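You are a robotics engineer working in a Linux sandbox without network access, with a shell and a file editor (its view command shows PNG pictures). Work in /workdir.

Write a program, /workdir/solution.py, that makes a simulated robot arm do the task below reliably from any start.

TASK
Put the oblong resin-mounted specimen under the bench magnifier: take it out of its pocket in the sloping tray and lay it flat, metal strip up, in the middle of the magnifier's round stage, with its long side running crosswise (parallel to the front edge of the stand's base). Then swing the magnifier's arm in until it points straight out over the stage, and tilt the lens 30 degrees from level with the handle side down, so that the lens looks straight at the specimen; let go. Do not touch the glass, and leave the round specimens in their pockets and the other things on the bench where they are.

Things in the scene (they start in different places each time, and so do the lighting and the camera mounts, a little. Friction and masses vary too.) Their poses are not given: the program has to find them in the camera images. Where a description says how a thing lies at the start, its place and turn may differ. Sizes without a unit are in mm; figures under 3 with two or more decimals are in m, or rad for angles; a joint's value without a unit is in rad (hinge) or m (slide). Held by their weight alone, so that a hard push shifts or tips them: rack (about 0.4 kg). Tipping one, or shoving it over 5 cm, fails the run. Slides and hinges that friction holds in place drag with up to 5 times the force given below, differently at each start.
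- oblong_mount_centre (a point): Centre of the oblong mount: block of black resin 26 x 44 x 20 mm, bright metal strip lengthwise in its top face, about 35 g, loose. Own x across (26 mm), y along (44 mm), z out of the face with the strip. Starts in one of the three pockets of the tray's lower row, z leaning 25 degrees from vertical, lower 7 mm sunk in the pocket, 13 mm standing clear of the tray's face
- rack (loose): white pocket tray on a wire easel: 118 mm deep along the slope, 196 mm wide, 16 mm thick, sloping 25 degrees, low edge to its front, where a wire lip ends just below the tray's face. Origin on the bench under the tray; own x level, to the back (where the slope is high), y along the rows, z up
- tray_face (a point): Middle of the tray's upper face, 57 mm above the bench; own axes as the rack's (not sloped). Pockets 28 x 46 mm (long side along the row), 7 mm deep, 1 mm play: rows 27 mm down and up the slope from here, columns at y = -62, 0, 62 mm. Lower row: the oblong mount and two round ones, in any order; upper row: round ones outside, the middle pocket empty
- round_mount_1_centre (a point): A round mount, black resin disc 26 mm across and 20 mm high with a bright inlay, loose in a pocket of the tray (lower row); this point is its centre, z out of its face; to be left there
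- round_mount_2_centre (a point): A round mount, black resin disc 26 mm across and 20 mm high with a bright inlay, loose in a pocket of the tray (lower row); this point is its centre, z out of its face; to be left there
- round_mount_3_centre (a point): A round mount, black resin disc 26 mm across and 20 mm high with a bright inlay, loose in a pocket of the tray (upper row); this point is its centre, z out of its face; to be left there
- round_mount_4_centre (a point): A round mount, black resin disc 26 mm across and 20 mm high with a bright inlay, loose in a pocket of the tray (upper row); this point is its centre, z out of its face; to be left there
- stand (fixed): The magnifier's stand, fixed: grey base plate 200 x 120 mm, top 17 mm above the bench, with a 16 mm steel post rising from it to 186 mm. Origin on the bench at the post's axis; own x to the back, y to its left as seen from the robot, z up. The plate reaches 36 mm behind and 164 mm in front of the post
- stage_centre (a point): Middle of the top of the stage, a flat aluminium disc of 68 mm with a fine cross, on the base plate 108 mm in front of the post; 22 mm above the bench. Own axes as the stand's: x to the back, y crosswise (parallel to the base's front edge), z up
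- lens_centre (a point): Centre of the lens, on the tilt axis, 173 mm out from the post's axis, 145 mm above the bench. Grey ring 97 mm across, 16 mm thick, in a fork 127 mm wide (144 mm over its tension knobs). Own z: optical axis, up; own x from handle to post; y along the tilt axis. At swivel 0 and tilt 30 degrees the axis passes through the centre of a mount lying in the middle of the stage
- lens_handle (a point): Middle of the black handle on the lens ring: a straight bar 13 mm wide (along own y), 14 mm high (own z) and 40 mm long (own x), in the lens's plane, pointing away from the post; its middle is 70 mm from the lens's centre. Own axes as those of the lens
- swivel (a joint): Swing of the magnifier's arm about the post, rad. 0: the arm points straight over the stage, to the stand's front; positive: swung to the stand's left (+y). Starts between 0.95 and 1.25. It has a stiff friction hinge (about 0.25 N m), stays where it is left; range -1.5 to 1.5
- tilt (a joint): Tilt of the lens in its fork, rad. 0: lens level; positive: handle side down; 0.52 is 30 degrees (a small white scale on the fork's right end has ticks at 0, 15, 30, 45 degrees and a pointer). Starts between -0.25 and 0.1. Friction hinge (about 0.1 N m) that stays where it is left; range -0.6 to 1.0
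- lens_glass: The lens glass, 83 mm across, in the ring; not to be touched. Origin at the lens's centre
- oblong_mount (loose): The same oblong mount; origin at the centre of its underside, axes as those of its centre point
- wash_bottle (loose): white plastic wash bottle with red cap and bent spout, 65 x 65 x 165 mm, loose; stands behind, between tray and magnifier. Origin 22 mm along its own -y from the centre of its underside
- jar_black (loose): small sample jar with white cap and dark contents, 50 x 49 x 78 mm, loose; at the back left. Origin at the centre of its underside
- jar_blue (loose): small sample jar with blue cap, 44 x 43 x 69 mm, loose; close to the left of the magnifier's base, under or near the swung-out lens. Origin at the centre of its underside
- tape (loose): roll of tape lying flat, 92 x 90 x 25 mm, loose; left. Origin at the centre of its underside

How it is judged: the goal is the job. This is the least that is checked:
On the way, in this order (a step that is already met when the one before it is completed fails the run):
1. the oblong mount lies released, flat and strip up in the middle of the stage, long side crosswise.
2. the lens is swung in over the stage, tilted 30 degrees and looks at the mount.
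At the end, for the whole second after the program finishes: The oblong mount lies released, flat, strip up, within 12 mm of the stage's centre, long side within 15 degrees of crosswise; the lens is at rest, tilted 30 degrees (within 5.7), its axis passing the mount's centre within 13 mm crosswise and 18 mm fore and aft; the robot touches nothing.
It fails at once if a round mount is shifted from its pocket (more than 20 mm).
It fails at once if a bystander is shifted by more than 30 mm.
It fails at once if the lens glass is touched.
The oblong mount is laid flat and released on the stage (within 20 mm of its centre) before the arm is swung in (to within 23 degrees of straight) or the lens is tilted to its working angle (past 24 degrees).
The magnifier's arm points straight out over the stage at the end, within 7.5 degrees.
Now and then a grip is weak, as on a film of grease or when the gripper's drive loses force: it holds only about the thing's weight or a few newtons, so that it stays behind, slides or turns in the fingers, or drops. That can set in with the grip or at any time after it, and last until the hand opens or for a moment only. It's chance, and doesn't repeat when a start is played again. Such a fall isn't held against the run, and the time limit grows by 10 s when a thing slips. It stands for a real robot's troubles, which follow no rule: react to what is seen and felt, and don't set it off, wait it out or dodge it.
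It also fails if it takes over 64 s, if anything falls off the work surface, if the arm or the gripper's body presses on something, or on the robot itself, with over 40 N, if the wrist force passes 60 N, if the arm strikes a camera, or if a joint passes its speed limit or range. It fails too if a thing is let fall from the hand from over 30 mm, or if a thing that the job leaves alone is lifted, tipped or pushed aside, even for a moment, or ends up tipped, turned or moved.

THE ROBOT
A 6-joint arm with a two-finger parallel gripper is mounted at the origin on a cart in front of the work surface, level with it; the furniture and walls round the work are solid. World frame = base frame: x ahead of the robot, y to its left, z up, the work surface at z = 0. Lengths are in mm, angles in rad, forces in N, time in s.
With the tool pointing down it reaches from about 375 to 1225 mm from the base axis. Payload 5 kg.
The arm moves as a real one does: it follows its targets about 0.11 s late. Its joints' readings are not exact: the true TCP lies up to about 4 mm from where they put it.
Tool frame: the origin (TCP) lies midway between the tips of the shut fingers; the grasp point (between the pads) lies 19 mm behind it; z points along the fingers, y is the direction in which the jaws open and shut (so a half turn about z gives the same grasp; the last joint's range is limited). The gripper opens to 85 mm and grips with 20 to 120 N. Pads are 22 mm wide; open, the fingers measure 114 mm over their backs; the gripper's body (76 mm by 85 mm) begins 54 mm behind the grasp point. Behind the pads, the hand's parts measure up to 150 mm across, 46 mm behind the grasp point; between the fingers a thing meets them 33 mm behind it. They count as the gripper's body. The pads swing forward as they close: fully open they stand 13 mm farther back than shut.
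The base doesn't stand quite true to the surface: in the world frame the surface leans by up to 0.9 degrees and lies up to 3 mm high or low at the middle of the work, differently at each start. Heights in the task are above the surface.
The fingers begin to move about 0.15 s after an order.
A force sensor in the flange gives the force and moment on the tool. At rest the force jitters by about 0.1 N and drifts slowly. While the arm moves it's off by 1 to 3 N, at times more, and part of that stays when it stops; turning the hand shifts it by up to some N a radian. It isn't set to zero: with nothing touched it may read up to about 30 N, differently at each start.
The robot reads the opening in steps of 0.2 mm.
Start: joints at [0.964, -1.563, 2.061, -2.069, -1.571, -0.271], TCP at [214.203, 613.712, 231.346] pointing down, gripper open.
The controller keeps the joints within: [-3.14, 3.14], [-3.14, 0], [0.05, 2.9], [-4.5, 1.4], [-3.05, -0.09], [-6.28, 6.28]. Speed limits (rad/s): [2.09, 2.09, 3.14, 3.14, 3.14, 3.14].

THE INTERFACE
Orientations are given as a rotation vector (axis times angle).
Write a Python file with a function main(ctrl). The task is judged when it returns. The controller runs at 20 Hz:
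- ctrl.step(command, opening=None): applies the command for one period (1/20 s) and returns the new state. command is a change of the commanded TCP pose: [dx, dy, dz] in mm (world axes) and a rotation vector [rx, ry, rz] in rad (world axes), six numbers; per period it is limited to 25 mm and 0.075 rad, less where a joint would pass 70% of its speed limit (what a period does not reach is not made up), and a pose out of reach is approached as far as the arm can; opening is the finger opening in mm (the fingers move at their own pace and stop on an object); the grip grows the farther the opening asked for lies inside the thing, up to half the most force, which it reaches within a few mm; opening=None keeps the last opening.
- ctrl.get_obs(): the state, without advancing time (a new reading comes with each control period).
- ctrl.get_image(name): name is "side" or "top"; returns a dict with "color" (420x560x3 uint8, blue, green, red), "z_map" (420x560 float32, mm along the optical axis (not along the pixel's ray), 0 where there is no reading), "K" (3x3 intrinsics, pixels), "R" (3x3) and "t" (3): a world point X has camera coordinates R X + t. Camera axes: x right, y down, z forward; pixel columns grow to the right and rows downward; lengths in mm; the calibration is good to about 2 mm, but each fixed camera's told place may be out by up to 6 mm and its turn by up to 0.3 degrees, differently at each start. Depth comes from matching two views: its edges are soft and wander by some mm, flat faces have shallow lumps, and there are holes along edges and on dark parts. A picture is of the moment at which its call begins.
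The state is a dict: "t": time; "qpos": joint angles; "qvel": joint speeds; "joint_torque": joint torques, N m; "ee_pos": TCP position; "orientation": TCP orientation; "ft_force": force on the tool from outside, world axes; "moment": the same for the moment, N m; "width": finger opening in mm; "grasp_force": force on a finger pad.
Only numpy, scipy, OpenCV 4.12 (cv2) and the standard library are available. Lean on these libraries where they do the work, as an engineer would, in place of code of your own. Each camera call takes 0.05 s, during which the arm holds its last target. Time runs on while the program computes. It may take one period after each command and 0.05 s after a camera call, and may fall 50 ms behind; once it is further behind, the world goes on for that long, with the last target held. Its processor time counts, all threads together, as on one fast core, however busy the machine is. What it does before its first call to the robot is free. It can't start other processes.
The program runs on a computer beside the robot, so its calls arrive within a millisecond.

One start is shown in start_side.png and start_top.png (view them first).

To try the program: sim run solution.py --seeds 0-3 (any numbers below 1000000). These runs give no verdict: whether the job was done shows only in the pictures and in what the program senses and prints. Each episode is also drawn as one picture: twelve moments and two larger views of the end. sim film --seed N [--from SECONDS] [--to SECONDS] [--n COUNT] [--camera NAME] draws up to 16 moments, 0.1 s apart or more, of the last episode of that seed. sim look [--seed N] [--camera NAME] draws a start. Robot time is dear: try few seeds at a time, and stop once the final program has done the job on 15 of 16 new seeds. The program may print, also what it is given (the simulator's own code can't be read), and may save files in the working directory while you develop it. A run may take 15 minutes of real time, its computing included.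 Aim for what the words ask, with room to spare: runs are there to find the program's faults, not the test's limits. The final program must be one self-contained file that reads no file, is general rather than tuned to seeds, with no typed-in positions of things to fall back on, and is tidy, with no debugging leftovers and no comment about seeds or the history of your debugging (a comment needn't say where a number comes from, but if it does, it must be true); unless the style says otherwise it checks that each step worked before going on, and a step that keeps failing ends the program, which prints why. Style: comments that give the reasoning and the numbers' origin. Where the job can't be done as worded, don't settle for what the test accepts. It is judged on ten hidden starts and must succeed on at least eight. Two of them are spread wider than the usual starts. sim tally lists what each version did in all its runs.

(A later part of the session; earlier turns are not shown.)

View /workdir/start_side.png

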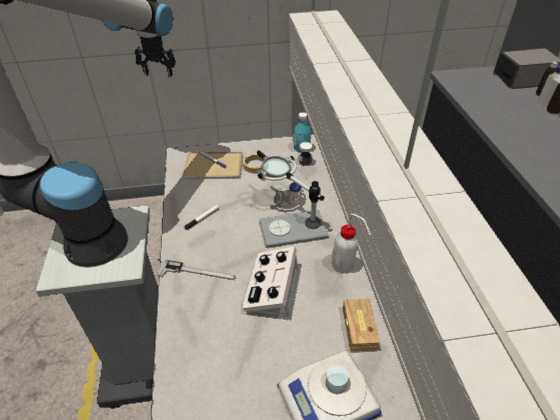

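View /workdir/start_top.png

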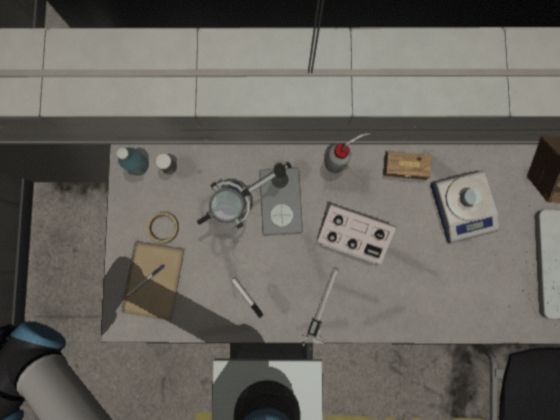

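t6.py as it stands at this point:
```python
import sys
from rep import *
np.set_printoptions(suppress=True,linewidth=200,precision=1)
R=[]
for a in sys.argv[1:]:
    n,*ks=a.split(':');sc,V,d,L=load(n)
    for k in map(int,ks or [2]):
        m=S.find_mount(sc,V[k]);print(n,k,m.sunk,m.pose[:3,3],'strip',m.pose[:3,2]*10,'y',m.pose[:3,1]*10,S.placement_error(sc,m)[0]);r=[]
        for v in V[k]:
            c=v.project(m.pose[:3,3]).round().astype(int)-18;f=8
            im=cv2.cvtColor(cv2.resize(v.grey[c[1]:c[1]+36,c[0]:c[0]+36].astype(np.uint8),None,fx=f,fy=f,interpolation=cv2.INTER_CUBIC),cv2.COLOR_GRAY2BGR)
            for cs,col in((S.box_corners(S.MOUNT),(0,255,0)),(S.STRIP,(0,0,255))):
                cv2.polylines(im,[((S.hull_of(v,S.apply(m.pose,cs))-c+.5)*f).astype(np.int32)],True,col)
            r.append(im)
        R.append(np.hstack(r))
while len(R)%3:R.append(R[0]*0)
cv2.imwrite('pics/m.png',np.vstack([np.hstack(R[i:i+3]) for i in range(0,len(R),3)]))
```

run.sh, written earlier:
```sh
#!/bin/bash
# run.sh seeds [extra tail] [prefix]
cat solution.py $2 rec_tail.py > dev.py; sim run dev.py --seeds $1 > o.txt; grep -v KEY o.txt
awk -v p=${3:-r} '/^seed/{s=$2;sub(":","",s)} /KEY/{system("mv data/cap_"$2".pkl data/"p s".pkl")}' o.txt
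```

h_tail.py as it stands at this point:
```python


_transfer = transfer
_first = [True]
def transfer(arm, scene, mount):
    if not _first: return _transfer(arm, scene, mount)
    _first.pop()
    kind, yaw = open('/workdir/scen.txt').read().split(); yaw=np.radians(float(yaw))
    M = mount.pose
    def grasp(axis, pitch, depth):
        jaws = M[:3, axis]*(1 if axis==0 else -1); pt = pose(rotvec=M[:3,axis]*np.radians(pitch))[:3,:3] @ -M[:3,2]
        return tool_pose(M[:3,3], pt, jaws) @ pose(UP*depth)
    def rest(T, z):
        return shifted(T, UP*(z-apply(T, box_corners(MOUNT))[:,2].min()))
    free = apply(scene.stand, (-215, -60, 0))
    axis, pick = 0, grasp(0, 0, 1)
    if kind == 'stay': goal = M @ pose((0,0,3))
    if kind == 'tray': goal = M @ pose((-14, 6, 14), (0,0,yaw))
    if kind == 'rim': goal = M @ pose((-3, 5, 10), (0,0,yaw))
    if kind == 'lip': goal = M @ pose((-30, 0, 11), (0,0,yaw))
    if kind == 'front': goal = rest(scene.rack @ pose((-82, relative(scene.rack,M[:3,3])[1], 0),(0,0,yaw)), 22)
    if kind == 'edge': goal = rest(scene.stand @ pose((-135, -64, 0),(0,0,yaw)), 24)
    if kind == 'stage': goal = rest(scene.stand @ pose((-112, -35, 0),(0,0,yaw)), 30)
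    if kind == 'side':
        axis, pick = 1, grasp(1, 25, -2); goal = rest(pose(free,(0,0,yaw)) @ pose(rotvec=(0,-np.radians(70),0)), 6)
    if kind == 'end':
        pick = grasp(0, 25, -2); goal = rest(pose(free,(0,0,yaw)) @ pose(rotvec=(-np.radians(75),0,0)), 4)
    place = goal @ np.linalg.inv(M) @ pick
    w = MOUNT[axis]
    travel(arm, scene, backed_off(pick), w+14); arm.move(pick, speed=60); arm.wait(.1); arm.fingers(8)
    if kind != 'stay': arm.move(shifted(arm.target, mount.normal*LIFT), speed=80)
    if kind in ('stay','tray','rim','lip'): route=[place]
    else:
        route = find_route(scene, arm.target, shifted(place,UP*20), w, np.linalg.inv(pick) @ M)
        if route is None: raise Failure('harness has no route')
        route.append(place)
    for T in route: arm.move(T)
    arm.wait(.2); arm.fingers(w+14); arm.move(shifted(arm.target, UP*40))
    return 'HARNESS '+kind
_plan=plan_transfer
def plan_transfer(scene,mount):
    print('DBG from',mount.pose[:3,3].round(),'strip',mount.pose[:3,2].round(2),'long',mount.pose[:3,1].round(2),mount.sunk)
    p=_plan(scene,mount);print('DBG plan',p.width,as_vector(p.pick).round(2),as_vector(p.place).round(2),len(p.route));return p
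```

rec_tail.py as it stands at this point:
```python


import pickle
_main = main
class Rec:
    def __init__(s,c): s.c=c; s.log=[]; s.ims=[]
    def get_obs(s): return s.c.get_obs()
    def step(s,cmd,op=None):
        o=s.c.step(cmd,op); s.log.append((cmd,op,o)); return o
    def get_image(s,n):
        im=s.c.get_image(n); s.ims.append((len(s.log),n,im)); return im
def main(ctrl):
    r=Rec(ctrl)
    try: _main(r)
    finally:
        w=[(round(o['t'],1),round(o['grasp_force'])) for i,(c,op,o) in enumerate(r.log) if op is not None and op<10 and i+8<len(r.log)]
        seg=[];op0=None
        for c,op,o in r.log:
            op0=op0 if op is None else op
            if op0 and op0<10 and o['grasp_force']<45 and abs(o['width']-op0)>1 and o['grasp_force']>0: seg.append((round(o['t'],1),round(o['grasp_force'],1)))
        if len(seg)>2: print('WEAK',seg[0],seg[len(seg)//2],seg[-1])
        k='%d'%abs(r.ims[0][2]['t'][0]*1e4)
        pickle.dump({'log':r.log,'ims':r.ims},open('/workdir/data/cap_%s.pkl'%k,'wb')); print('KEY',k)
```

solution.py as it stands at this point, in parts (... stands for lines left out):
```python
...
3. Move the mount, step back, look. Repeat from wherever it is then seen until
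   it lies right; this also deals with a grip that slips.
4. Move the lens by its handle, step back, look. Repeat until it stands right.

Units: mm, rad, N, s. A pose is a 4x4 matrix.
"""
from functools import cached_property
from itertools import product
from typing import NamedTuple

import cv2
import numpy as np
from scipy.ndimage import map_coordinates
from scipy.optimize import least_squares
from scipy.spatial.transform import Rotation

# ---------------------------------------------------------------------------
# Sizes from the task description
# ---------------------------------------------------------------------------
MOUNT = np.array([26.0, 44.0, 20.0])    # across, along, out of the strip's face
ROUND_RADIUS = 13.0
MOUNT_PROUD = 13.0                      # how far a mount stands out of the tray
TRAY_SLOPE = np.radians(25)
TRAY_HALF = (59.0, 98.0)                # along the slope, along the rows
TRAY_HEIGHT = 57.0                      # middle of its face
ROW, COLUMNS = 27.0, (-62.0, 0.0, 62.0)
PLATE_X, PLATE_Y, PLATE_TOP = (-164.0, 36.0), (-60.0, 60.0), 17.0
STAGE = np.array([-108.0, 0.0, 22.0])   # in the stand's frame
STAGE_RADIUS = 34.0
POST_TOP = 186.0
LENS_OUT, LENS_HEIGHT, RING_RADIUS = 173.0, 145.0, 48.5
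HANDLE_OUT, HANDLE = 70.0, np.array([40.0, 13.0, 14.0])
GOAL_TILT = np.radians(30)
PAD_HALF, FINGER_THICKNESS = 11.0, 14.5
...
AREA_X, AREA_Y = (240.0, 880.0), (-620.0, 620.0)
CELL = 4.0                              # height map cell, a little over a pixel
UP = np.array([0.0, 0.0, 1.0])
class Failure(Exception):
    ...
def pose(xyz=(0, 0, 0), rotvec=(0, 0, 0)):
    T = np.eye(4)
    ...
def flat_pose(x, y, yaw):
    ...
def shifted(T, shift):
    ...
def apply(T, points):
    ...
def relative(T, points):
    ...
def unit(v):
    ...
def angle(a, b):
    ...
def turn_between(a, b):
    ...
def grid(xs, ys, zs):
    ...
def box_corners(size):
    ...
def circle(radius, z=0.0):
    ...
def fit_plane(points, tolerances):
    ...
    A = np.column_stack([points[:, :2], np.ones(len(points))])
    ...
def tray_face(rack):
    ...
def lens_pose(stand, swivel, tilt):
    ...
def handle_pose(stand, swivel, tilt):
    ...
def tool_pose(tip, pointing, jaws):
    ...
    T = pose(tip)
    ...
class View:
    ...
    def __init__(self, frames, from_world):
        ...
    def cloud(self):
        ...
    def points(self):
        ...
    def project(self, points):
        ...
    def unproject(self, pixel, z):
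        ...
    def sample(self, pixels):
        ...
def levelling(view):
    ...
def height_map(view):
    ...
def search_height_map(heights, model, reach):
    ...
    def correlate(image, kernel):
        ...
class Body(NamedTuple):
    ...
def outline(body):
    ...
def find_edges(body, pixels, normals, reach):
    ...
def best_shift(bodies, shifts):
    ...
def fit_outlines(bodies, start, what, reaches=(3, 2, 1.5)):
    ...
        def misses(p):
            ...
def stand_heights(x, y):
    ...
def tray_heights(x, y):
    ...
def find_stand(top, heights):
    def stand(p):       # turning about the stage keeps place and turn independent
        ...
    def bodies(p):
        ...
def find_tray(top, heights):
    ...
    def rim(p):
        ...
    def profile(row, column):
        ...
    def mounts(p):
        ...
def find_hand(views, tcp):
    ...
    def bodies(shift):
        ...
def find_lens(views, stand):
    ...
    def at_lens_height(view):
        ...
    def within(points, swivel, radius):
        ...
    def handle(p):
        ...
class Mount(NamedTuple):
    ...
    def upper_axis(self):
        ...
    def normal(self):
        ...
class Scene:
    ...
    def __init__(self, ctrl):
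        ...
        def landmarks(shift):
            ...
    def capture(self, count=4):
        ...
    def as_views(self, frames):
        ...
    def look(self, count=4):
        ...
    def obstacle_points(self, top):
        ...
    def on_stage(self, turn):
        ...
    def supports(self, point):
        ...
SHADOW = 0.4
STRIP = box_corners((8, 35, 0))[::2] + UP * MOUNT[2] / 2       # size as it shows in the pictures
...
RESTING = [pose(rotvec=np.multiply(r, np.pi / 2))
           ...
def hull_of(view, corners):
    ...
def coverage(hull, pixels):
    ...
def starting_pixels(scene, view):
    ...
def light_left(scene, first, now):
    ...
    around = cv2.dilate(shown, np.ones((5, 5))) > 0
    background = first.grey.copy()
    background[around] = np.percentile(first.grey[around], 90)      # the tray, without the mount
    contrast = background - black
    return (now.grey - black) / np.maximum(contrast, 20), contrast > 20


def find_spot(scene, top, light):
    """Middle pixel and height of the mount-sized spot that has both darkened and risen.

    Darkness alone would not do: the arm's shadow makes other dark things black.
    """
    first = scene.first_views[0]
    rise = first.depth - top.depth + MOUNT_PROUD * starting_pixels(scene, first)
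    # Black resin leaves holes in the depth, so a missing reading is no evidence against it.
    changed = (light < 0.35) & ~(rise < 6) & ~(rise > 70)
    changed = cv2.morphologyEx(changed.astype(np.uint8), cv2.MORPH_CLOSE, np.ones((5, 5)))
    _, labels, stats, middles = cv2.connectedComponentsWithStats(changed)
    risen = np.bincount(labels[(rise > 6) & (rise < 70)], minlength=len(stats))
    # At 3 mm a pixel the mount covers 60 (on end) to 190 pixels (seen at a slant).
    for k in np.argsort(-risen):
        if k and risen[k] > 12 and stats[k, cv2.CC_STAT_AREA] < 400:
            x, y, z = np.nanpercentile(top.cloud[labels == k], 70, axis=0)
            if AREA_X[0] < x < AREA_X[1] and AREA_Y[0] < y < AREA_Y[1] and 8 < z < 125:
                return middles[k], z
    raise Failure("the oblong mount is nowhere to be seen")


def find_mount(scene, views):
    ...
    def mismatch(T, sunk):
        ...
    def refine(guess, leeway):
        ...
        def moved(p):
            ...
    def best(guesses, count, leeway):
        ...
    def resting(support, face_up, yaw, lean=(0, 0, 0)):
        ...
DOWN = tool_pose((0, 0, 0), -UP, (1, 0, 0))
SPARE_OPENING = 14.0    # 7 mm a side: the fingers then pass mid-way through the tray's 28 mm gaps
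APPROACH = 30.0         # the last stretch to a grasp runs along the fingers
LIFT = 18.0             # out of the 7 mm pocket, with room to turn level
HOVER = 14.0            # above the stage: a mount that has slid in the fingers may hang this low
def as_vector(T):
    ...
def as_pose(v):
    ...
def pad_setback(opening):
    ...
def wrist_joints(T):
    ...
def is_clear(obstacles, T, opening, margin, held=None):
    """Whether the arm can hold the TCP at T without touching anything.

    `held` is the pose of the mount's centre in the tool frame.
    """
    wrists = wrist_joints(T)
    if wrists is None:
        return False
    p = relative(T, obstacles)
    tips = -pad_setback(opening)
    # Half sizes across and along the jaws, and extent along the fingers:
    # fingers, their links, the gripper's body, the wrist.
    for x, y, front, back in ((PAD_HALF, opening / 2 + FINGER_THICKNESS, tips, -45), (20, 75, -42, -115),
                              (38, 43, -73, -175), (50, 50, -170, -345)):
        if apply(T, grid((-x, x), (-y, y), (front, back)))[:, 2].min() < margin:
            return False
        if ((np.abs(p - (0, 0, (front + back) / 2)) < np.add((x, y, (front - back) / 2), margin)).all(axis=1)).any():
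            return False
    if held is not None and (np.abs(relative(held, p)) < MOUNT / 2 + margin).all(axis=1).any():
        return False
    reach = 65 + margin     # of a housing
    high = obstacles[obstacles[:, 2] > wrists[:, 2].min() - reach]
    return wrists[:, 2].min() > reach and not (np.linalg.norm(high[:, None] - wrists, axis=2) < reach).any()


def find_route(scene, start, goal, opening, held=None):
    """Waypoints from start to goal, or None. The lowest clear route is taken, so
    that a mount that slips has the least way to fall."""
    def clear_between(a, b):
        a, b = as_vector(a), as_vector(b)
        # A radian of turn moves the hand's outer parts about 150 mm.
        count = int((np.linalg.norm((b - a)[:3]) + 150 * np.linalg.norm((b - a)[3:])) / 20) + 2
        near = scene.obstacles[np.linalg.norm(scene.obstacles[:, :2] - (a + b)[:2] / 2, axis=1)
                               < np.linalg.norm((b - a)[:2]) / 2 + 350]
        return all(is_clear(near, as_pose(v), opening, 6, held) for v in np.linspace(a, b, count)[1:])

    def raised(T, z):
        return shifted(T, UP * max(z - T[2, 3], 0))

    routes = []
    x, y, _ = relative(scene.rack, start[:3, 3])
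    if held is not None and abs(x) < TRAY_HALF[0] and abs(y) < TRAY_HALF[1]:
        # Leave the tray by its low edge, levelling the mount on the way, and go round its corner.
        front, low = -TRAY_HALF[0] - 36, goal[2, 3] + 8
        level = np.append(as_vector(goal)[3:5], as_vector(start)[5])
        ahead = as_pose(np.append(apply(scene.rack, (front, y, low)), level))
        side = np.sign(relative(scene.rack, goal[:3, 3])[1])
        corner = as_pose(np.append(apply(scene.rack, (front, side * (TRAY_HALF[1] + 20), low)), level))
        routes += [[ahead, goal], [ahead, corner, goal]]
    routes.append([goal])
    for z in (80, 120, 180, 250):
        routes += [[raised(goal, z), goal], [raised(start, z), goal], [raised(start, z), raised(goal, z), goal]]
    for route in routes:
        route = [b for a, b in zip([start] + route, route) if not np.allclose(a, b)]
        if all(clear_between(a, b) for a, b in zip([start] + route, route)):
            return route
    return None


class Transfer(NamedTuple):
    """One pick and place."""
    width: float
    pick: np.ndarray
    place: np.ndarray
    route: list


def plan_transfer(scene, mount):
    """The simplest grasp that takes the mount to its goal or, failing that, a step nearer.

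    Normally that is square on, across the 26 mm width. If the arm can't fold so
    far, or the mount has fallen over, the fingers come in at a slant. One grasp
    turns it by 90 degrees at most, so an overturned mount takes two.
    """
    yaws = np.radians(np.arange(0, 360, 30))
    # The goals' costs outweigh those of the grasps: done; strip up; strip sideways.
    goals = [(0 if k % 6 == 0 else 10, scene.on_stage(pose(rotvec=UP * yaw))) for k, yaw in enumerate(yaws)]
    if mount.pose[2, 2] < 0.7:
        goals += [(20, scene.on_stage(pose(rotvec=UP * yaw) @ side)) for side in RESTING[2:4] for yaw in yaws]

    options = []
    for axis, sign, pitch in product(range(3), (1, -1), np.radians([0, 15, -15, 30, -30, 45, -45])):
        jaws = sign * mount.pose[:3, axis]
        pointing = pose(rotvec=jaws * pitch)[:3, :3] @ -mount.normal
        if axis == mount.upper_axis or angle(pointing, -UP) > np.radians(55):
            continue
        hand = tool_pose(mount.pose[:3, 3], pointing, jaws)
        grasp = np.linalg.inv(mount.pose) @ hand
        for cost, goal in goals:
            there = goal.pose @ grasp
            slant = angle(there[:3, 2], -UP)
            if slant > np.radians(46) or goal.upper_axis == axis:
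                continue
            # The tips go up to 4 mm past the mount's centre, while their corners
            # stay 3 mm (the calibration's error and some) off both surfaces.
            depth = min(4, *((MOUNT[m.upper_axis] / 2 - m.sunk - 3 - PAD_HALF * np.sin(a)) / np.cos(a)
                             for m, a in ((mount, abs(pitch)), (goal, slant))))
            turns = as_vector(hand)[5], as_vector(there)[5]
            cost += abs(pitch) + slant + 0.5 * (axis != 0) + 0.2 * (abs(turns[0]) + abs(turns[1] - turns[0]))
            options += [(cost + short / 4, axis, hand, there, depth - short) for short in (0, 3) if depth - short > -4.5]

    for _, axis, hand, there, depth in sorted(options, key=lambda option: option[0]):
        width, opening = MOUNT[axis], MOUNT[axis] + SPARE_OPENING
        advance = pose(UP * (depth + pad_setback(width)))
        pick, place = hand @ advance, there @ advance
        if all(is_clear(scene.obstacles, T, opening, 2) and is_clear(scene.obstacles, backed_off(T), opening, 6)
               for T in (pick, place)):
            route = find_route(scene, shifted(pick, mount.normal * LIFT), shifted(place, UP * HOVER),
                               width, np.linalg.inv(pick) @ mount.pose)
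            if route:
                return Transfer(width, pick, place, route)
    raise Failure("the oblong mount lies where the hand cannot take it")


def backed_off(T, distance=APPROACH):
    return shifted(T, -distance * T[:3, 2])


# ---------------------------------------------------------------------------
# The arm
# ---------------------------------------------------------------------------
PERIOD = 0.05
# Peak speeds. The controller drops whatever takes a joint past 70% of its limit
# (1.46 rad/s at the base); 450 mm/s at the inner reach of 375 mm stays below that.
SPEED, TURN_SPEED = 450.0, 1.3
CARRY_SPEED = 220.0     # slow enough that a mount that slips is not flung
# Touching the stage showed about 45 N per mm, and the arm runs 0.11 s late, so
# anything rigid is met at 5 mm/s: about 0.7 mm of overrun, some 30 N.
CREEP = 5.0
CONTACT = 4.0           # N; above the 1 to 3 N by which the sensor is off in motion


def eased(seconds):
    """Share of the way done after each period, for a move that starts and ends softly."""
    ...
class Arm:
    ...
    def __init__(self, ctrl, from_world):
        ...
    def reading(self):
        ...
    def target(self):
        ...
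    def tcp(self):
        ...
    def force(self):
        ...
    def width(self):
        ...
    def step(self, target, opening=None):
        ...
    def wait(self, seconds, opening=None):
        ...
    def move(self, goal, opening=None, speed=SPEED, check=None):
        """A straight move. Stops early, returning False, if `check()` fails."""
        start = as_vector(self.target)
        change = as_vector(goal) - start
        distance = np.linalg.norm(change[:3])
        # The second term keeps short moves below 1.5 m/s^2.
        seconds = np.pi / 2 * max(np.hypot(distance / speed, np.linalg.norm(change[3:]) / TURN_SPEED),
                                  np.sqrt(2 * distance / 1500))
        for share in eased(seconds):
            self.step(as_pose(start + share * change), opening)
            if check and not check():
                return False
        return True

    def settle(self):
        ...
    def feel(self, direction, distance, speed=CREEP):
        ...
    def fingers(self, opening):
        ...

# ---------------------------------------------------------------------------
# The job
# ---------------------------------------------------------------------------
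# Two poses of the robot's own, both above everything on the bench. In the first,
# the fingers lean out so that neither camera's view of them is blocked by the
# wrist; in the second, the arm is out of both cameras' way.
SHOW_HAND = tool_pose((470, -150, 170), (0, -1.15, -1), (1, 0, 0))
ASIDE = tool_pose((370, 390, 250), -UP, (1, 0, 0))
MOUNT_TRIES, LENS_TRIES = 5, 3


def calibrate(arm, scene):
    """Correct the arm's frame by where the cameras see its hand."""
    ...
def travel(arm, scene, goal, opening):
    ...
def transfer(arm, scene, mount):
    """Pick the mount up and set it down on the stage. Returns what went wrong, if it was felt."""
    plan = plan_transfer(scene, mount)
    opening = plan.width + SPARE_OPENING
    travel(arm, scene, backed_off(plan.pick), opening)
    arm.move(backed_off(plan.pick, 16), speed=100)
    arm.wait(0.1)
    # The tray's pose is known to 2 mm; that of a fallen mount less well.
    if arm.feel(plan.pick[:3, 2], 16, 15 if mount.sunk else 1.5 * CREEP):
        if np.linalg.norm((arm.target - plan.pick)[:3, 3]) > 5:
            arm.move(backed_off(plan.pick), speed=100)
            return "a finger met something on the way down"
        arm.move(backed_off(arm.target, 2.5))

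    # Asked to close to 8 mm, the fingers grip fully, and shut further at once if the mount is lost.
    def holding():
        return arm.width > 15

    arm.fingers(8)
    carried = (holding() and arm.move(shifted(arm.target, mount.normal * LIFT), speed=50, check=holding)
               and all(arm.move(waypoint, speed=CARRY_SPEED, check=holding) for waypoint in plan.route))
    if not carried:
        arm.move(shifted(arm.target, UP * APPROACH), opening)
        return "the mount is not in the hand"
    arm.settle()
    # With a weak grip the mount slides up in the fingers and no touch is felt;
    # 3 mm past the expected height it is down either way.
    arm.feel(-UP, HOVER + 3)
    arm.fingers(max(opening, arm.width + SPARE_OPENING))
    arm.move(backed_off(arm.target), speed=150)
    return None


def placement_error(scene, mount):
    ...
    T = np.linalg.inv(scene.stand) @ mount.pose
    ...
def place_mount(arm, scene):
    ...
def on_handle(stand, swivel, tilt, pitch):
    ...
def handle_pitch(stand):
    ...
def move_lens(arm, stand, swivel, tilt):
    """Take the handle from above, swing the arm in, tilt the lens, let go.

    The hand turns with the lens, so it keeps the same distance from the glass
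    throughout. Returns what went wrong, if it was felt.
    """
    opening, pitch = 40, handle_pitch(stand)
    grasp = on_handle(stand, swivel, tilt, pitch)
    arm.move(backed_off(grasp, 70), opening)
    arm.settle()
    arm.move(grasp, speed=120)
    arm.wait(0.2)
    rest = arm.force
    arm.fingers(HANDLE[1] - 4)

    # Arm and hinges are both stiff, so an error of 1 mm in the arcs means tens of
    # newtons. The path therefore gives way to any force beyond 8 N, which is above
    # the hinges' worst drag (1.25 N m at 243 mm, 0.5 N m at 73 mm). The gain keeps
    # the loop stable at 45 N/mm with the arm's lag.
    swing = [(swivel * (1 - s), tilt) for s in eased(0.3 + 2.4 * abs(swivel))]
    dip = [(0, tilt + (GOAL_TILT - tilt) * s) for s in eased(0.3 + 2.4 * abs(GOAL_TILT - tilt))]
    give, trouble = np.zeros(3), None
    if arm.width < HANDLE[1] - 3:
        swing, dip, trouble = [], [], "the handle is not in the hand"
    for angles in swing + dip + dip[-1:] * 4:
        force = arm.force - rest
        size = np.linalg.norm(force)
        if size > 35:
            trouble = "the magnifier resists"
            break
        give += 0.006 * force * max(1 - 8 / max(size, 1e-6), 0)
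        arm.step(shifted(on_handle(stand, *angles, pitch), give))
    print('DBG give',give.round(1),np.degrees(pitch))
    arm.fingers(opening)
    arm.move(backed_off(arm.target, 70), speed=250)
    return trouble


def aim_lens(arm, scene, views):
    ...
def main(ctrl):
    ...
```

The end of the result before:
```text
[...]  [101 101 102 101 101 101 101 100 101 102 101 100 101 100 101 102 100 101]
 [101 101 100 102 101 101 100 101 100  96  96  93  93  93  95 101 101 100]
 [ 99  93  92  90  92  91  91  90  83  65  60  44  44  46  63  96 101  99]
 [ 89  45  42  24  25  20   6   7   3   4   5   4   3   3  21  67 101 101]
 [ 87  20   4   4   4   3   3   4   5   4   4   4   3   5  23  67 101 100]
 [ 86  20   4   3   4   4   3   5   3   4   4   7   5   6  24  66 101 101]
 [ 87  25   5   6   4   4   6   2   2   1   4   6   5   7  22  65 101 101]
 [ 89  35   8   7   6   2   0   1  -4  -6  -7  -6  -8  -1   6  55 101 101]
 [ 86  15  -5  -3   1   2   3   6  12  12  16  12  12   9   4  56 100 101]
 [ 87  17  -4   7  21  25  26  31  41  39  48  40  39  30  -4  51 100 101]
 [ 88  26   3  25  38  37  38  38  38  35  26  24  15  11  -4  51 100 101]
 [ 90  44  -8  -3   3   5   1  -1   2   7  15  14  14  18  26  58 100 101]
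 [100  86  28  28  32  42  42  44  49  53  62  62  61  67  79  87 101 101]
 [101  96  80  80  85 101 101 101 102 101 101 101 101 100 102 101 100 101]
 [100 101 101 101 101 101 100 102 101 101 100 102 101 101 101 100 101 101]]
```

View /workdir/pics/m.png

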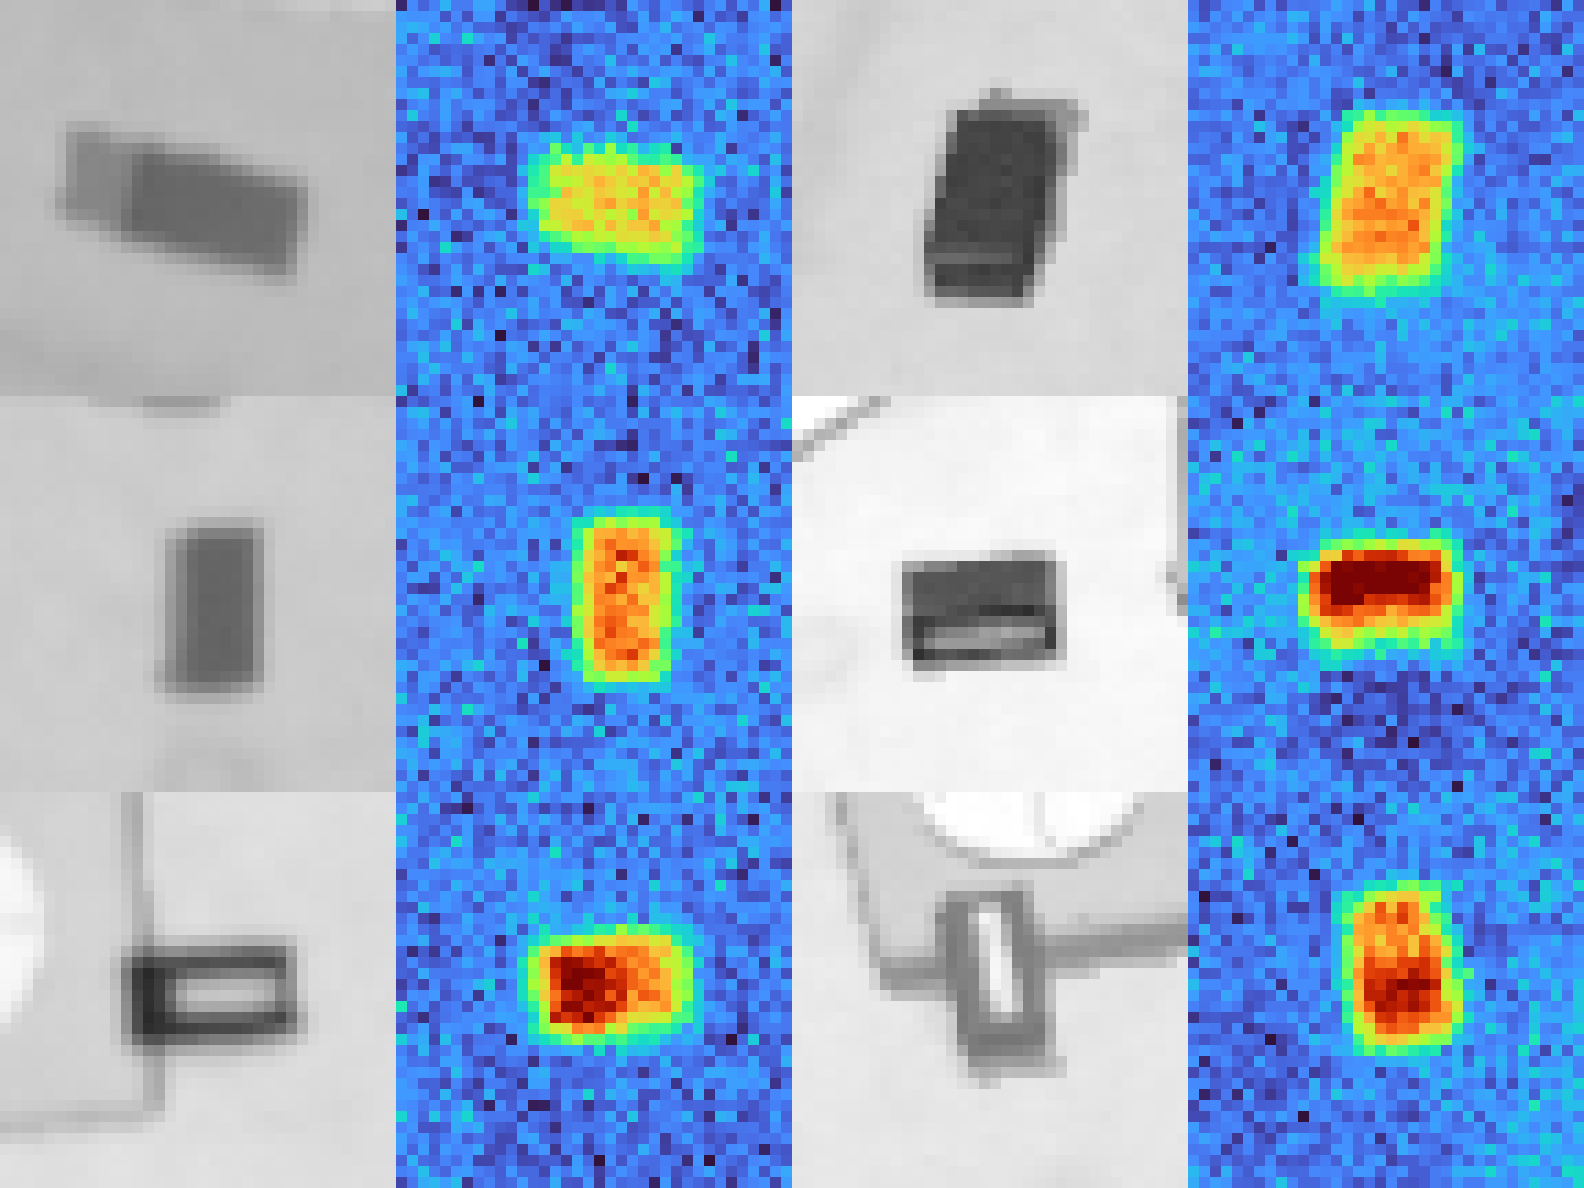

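```bash
cd /workdir; python3 - <<'E'
s=open('solution.py').read()
a=s.index("def find_spot");b=s.index("# ---------------------------------------------------------------------------\n# Planning")
s=s[:a]+'''def find_spot(scene, top, light, usable):
    """Middle pixel and surface points of the mount-sized spot that has both darkened and risen.

    Darkness alone would not do: the arm's shadow makes other dark things black.
    """
    first = scene.first_views[0]
    rise = first.depth - top.depth + MOUNT_PROUD * starting_pixels(scene, first)
    risen = (rise > 6) & (rise < 70)
    # Black resin leaves holes in the depth, so a missing reading is no evidence against it.
    changed = usable & (light < SHADOW) & (risen | np.isnan(rise))
    changed = cv2.morphologyEx(changed.astype(np.uint8), cv2.MORPH_CLOSE, np.ones((5, 5)))
    _, labels, stats, middles = cv2.connectedComponentsWithStats(changed)
    evidence = np.bincount(labels[risen], minlength=len(stats))
    # At 3 mm a pixel the mount covers 60 (on end) to 190 pixels (seen at a slant).
    for k in np.argsort(-evidence):
        if k and evidence[k] > 12 and stats[k, cv2.CC_STAT_AREA] < 400:
            x, y, z = np.nanmedian(top.cloud[labels == k], axis=0)
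            if AREA_X[0] < x < AREA_X[1] and AREA_Y[0] < y < AREA_Y[1] and 8 < z < 125:
                core = cv2.erode((labels == k).astype(np.uint8), np.ones((3, 3))) > 0    # without the soft edge
                points = top.cloud[core & risen]
                return middles[k], points if len(points) > 5 else top.cloud[(labels == k) & risen]
    raise Failure("the oblong mount is nowhere to be seen")


def find_mount(scene, views):
    """The mount's pose: each way it may rest is drawn into both pictures and the best is refined."""
    lights = [light_left(scene, first, now) for first, now in zip(scene.first_views, views)]
    middle, surface = find_spot(scene, views[0], *lights[0])
    spot = views[0].unproject(middle, np.median(surface[:, 2]) - MOUNT[2] / 2)
    windows = []
    for first, view, (light, usable) in zip(scene.first_views, views, lights):
        pixels = (grid(range(-16, 17), range(-16, 17), [0])[:, :2] + view.project(spot)).astype(int)
        pixels = pixels[((pixels >= 0) & (pixels < light.shape[::-1])).all(axis=1)]
        u, v = pixels.T
        hidden = np.fmax(first.depth[v, u], view.depth[v, u]) < relative(view.place, spot)[2] - 30
        keep = usable[v, u] & ~hidden
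        seen = light[v, u][keep]
        # The resin is glossy, so how black it looks depends on how it lies.
        resin = np.clip(np.median(np.sort(seen)[:100]), 0, 0.2) if len(seen) else 0
        windows.append((view, pixels[keep], np.clip(seen / SHADOW, 0, 1), resin))

    def mismatch(T, sunk):
        # Depth is weighted so that its 2 mm of noise counts like an edge pixel's error.
        parts = [(np.abs(relative(T, surface)) - MOUNT / 2).max(axis=1) / 7]
        corners = apply(T, box_corners(MOUNT - UP * sunk) + UP * sunk / 2)
        for view, pixels, seen, resin in windows:
            light = 1 - (1 - resin) * coverage(hull_of(view, corners), pixels)
            if relative(T, view.place[:3, 3])[2] > 0:
                light += 0.5 * coverage(hull_of(view, apply(T, STRIP)), pixels)
            parts.append(np.minimum(light / SHADOW, 1) - seen)
        return np.concatenate(parts)

    def refine(guess, leeway):
        """Slide and turn a guess freely; rising and leaning cost 1 per `leeway` (mm, rad, rad)."""
        along = unit(np.cross(guess.normal, (0, 1, 0)))
        axes = np.array([along, np.cross(guess.normal, along), guess.normal])

        def moved(p):
            T = pose(rotvec=p[3:] @ axes) @ guess.pose
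            T[:3, 3] = guess.pose[:3, 3] + p[:3] @ axes
            return T

        fit = least_squares(lambda p: np.append(mismatch(moved(p), guess.sunk), p[2:5] / leeway),
                            np.zeros(6), x_scale=(3, 3, 3, 0.15, 0.15, 0.15), ftol=2e-2, max_nfev=10)
        return fit.cost, Mount(moved(fit.x), guess.sunk)

    def resting(support, face_up, yaw):
        """The mount lying on a support, where the top camera sees the spot."""
        T = support @ pose(rotvec=UP * yaw) @ face_up
        height = MOUNT @ np.abs(face_up[2, :3]) / 2
        near, far = (views[0].unproject(middle, z) for z in (100, 0))
        above_near, above_far = relative(support, [near, far])[:, 2]
        T[:3, 3] = far + (near - far) * (height - above_far) / (above_near - above_far)
        return Mount(T)

    # The best turn for each face on each support is refined twice: lying flat, and
    # free to lean on an edge. That freedom must pay for itself by a clearly better fit.
    flat, leaning, fits = (0.5, 0.03, 0.03), (6, 0.4, 0.4), []
    guesses = [min((resting(support, face_up, yaw) for yaw in np.radians(np.arange(0, 180, 15))),
                   key=lambda guess: np.sum(mismatch(*guess) ** 2))
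               for support, face_up in product(scene.supports(spot), RESTING)]
    for guess in sorted(guesses, key=lambda guess: np.sum(mismatch(*guess) ** 2))[:6]:
        fits.append(refine(guess, flat))
        cost, mount = refine(guess, leaning)
        fits.append((1.4 * cost + 2, mount))
    if np.linalg.norm(spot - scene.start.pose[:3, 3]) < 20:
        # A mount that lies square over its pocket is far more likely in it than on it.
        cost, mount = refine(scene.start, flat)
        fits.append((0.7 * cost, mount))
    print('DBG mount', [round(float(f[0]),1) for f in fits], spot.round())
    return min(fits, key=lambda fit: fit[0])[1]


'''+s[b:]

a=s.index("class Transfer");b=s.index("def backed_off")
s=s[:a]+'''class Transfer(NamedTuple):
    """One pick and place."""
    goal: Mount
    width: float
    pick: np.ndarray
    place: np.ndarray


def transfers(scene, mount, goals):
    """Ways to take the mount to one of the goals with room for the hand at both ends, simplest first.

    The simplest is square on, across the 26 mm width. If the arm can't fold so far,
    or the mount is to be turned over, the fingers come in at a slant; at 45 degrees,
    as far as the gripper's body allows, one grasp turns the mount by 90.
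    """
    options = []
    for axis, sign, pitch in product(range(3), (1, -1), np.radians([0, 15, -15, 30, -30, 45, -45])):
        jaws = sign * mount.pose[:3, axis]
        pointing = pose(rotvec=jaws * pitch)[:3, :3] @ -mount.normal
        if axis == mount.upper_axis or angle(pointing, -UP) > np.radians(55):
            continue
        hand = tool_pose(mount.pose[:3, 3], pointing, jaws)
        grasp, turn = np.linalg.inv(mount.pose) @ hand, as_vector(hand)[5]
        for goal in goals:
            there = goal.pose @ grasp
            slant = angle(there[:3, 2], -UP)
            if slant > np.radians(46) or goal.upper_axis == axis:
                continue
            # The tips go up to 4 mm past the mount's centre, while their corners stay
            # 3 mm off the surface at both ends; 3 mm less deep is tried as well.
            depth = min(4, *((MOUNT[m.upper_axis] / 2 - m.sunk - 3 - PAD_HALF * np.sin(a)) / np.cos(a)
                             for m, a in ((mount, abs(pitch)), (goal, slant))))
            cost = (abs(pitch) + slant + 0.5 * (axis != 0) + 0.2 * (abs(turn) + abs(as_vector(there)[5] - turn))
                    + 2 * (1 - goal.pose[2, 2]))        # the nearer to strip up, the better
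            options += [(cost + less / 4, goal, MOUNT[axis], hand, there, depth - less)
                        for less in (0, 3) if depth - less > -4.5]

    for _, goal, width, hand, there, depth in sorted(options, key=lambda option: option[0]):
        advance = pose(UP * (depth + pad_setback(width)))
        pick, place, opening = hand @ advance, there @ advance, width + SPARE_OPENING
        if all(is_clear(scene.obstacles, T, opening, 2) and is_clear(scene.obstacles, backed_off(T), opening, 6)
               for T in (pick, place)):
            yield Transfer(goal, width, pick, place)


def plan_transfer(scene, mount):
    """A transfer and its route: to the goal; failing that, to a pose on the stage from which
    the next one gets there; failing that, to any pose on the stage, where there is more room."""
    final = [scene.on_stage(pose(rotvec=UP * yaw)) for yaw in (0, np.pi)]
    halts = [scene.on_stage(pose(rotvec=UP * yaw) @ face_up)
             for face_up in RESTING for yaw in np.radians(np.arange(0, 360, 30))]
    good_halts = {}

    def leads_on(plan):
        key = id(plan.goal)
        if key not in good_halts:
            good_halts[key] = any(transfers(scene, plan.goal, final))
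        return good_halts[key]

    for plan in chain(transfers(scene, mount, final), filter(leads_on, transfers(scene, mount, halts)),
                      transfers(scene, mount, halts)):
        route = find_route(scene, shifted(plan.pick, mount.normal * LIFT), shifted(plan.place, UP * HOVER),
                           plan.width, np.linalg.inv(plan.pick) @ mount.pose)
        if route:
            return plan, route
    raise Failure("the oblong mount lies where the hand cannot take it")


'''+s[b:]
s=s.replace("from itertools import product","from itertools import chain, product")
s=s.replace("    plan = plan_transfer(scene, mount)","    plan, route = plan_transfer(scene, mount)").replace("in plan.route))","in route))")

# faster clearance test
a=s.index("    p = relative(T, obstacles)\n");b=s.index("def find_route")
s=s[:a]+'''    p = relative(T, obstacles[np.abs(obstacles[:, 1] - T[1, 3] + 170 * T[1, 2]) < 260])
    p = p[(np.abs(p[:, 0]) < 60) & (np.abs(p[:, 1]) < 85)]
    # Half sizes across and along the jaws, and extent along the fingers:
    # fingers, their links, the gripper's body, the wrist.
    for x, y, front, back in ((PAD_HALF, opening / 2 + FINGER_THICKNESS, -pad_setback(opening), -45),
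                              (20, 75, -42, -115), (38, 43, -73, -175), (50, 50, -170, -345)):
        middle, half = UP * (front + back) / 2, np.array([x, y, (front - back) / 2])
        lowest = apply(T, middle)[2] - np.abs(T[2, :3]) @ half
        if lowest < margin or (np.abs(p - middle) < half + margin).all(axis=1).any():
            return False
    if held is not None and (np.abs(relative(held, p)) < MOUNT / 2 + margin).all(axis=1).any():
        return False
    reach, lowest = 65 + margin, wrists[:, 2].min()     # 65: a wrist housing's radius, generously
    return lowest > reach and not (cdist(obstacles[obstacles[:, 2] > lowest - reach], wrists) < reach).any()


'''+s[b:]
s=s.replace("from scipy.spatial.transform","from scipy.spatial.distance import cdist\nfrom scipy.spatial.transform")
s=s.replace('''        near = scene.obstacles[np.linalg.norm(scene.obstacles[:, :2] - (a + b)[:2] / 2, axis=1)
                               < np.linalg.norm((b - a)[:2]) / 2 + 350]
''','').replace("is_clear(near,","is_clear(scene.obstacles,")

# motion profile
a=s.index("def eased");b=s.index("class Arm")
s=s[:a]+'''def eased(cruise, ramp):
    """Share of the way done after each period, for a move that would take `cruise`
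    seconds at full speed, with smooth ramps of `ramp` seconds added at both ends."""
    speeds = np.convolve(np.ones(max(int(np.ceil(cruise / PERIOD)), 1)), np.hanning(round(ramp / PERIOD) + 2)[1:-1])
    return np.cumsum(speeds) / speeds.sum()


'''+s[b:]
a=s.index("        distance = np.linalg.norm(change[:3])");b=s.index("            self.step(as_pose(start")
s=s[:a]+'''        cruise = np.hypot(np.linalg.norm(change[:3]) / speed, np.linalg.norm(change[3:]) / TURN_SPEED)
        # 0.45 s to full speed is 2 m/s^2 at most; slower moves need less of a ramp.
        for share in eased(cruise, 0.45 if speed > 150 else 0.25):
'''+s[b:]
s=s.replace("eased(0.3 + 2.4 * abs(swivel))","eased(abs(swivel) / 0.6, 0.6)").replace("eased(0.3 + 2.4 * abs(GOAL_TILT - tilt))","eased(abs(GOAL_TILT - tilt) / 0.5, 0.5)")
s=s.replace("SPEED, TURN_SPEED = 450.0, 1.3","SPEED, TURN_SPEED = 430.0, 1.3").replace("450 mm/s at the inner","430 mm/s at the inner").replace("CARRY_SPEED = 220.0 ","CARRY_SPEED = 180.0 ")
s=s.replace("speed=50, check","speed=45, check")
s=s.replace("SHOW_HAND = tool_pose((470, -150, 170)","SHOW_HAND = tool_pose((470, -150, 195)")
s=s.replace('''    arm.fingers(8)
    carried''','''    arm.fingers(8)
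    if holding() and arm.state["grasp_force"] < 30:     # a full grip reads 60 N
        arm.fingers(opening)
        arm.fingers(8)
    carried''')
open('solution.py','w').write(s)

s=open('h_tail.py').read()
s=s.replace("p=_plan(scene,mount);print('DBG plan',p.width,as_vector(p.pick).round(2),as_vector(p.place).round(2),len(p.route));return p","p,r=_plan(scene,mount);np.set_printoptions(suppress=True);print('DBG plan',p.width,as_vector(p.pick).round(2),as_vector(p.place).round(2),len(r),p.goal.pose[:3,2].round(1));return p,r")
open('h_tail.py','w').write(s)
s=open('rec_tail.py').read()
s=s.replace("s.ims.append((len(s.log),n,im))","s.ims.append((len(s.log),n,dict(im,z_map=(im['z_map']*10).clip(0,65000).astype(np.uint16))))").replace("'ims':r.ims}","'ims':r.ims[:36]}").replace("if len(seg)>2","if len(seg)>7")
open('rec_tail.py','w').write(s)
s=open('rep.py').read()
s=s.replace("looks=[]\n","looks=[]\n    for _,_,i in d['ims']:\n        if i['z_map'].dtype==np.uint16:i['z_map']=i['z_map'].astype(np.float32)/10\n")
open('rep.py','w').write(s)
E
sed -i 's/\/KEY\//\/^ *KEY\//' run.sh
cat >> t6.py <<'E'
E
sed -i 's/;r=\[\]$/;r=[];plan(sc,m)/; s/^R=\[\]/import time\ndef plan(sc,m):\n    t=time.process_time()\n    try:\n        p,r=S.plan_transfer(sc,m);print("   plan",p.width,S.as_vector(p.pick),S.as_vector(p.place),p.goal.pose[:3,2],len(r),round(time.process_time()-t,2))\n    except S.Failure as e:print(e,time.process_time()-t)\nR=[]/' t6.py
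OMP_NUM_THREADS=1 python3 t6.py htray20 hside21 hedge22:2:3 r4:2:0 r9:2:0 r10:2:0 r11:2:0
```

View /workdir/pics/m.png

```text
DBG mount [8.6, 13.8, 38.9, 39.3, 39.7, 57.1, 44.4, 44.5, 55.3, 64.2, 59.5, 67.5] [ 378. -327.    9.]
htray20 2 0.0 [ 377.8 -324.2    9.8] strip [  0.  -0. -10.] y [-2.5 -9.7  0. ] 431.981665372999
   plan 26.0 [ 377.9 -324.2    4.6   -0.    -0.    -0.3] [557.6  68.6  26.8   0.    0.   -0.5] [-0.  0. -1.] 2 1.12
DBG mount [8.9, 13.6, 11.0, 16.9, 25.7, 22.1, 52.3, 74.7, 52.1, 74.9, 48.8, 54.3] [410.  -7.  16.]
hside21 2 0.0 [408.9  -7.9  13.1] strip [ -0.4 -10.    0.1] y [-10.    0.4   0. ] 127.77092015790382
   plan 44.0 [409.   -6.2  11.4   0.8  -0.   -0. ] [526.4  44.5  30.3  -0.5  -0.6   0.9] [0. 0. 1.] 2 0.1
DBG mount [66.4, 74.8, 69.0, 83.1, 71.3, 50.8, 77.3, 64.1, 91.4, 23.3, 109.0, 51.4] [495. -44.  19.]
hedge22 2 0.0 [494.2 -44.   18.9] strip [ 0.7 -5.1  8.6] y [-1.   8.5  5.2] 79.29645961929546
   plan 26.0 [493.8 -41.3  14.4   0.5   0.1   0.1] [511.3  33.4  26.8  -0.   -0.    0.1] [0. 0. 1.] 1 0.02
DBG mount [14.4, 15.7, 24.7, 30.6, 47.9, 35.7, 53.3, 49.8, 52.2, 63.1, 54.8, 53.7] [512.  35.  29.]
hedge22 3 0.0 [510.9  35.3  31.4] strip [ 0.   0.2 10. ] y [-0.7 10.  -0.2] 1.9388723732060476
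   plan 26.0 [510.9  35.2  26.2  -0.    0.    0.1] [511.3  33.4  26.8  -0.   -0.    0.1] [0. 0. 1.] 1 0.01
DBG mount [18.1, 23.7, 25.1, 35.6, 44.1, 59.1, 47.8, 63.9, 47.8, 39.9, 49.8, 49.2] [563.  41.  30.]
r4 2 0.0 [561.7  43.4  31.7] strip [ 0.1  0.1 10. ] y [ 0.9 10.  -0.1] 0.579310224764213
   plan 26.0 [561.7  43.3  26.5  -0.    0.   -0.1] [562.3  43.2  26.8  -0.   -0.   -0.1] [0. 0. 1.] 1 0.01
DBG mount [39.5, 18.4, 75.4, 69.1, 67.2, 53.8, 74.9, 68.0, 110.5, 111.2, 115.3, 128.7, 9.2] [ 476. -302.   47.]
r4 0 7.0 [ 476.  -301.4   48. ] strip [-4.3  0.4  9. ] y [ 0.9 10.  -0. ] 355.2108644797405
   plan 26.0 [ 476.5 -301.5   46.9   -0.    -0.4   -0.1] [562.3  43.2  30.8  -0.   -0.   -0.1] [0. 0. 1.] 3 0.03
DBG mount [13.2, 19.9, 25.9, 37.9, 41.1, 41.1, 54.7, 60.6, 58.7, 74.9, 54.7, 68.5] [625. -23.  32.]
r9 2 0.0 [622.  -20.7  32. ] strip [ 0.1  0.  10. ] y [-1.1  9.9 -0. ] 0.9183717404349221
   plan 26.0 [622.  -20.8  26.8  -0.    0.    0.1] [622.6 -21.5  26.8   0.    0.    0.1] [0. 0. 1.] 1 0.01
DBG mount [37.7, 19.9, 66.0, 55.1, 77.3, 70.4, 80.0, 71.2, 108.4, 129.1, 113.2, 143.0, 8.5] [ 494. -246.   48.]
r9 0 7.0 [ 494.8 -245.7   48.2] strip [-4.2  0.9  9. ] y [2.2 9.8 0. ] 258.06828962429876
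   plan 26.0 [ 495.3 -245.8   47.1   -0.1   -0.4   -0.2] [622.6 -21.5  30.8  -0.   -0.    0.1] [0. 0. 1.] 3 0.03
DBG mount [10.7, 14.8, 20.7, 30.1, 44.2, 63.8, 42.0, 32.5, 44.8, 46.1, 45.1, 54.5] [ 516. -117.   30.]
r10 2 0.0 [ 516.1 -114.8   31.8] strip [ 0. -0. 10.] y [ 0.5 10.   0. ] 0.3462513215628897
   plan 26.0 [ 516.1 -114.7   26.6    0.     0.    -0. ] [ 516.  -114.4   26.8   -0.     0.    -0.1] [0. 0. 1.] 1 0.01
DBG mount [41.1, 21.4, 70.7, 57.6, 76.3, 80.5, 76.9, 80.8, 119.1, 120.9, 125.6, 137.7, 9.3] [ 518. -417.   46.]
r10 0 7.0 [ 518.3 -416.8   47.8] strip [-4.4  0.5  9. ] y [1.1 9.9 0. ] 302.3594736850407
   plan 26.0 [ 518.8 -416.8   46.7   -0.    -0.5   -0.1] [ 516.  -114.4   30.8   -0.     0.    -0.1] [0. 0. 1.] 2 0.02
DBG mount [11.2, 17.1, 23.3, 34.5, 41.5, 38.5, 50.9, 50.5, 58.9, 74.2, 64.4, 85.0] [589.  44.  31.]
r11 2 0.0 [588.8  43.8  32.1] strip [ 0.   0.1 10. ] y [ 0.6 10.  -0.1] 2.3291526209329763
   plan 26.0 [588.8  43.8  26.9  -0.    0.   -0.1] [591.1  44.   26.8  -0.    0.   -0.1] [0. 0. 1.] 1 0.01
DBG mount [39.6, 24.8, 61.6, 54.2, 75.7, 65.0, 77.7, 65.6, 109.3, 153.5, 109.2, 149.7, 8.1] [ 533. -225.   48.]
r11 0 7.0 [ 533.3 -224.7   48.3] strip [-2.8  3.2  9. ] y [7.8 6.3 0.2] 274.8169984479883
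   plan 26.0 [ 533.7 -225.1   47.2   -0.3   -0.3   -0.9] [591.1  44.   30.8  -0.    0.   -0.1] [0. 0. 1.] 2 0.02
```

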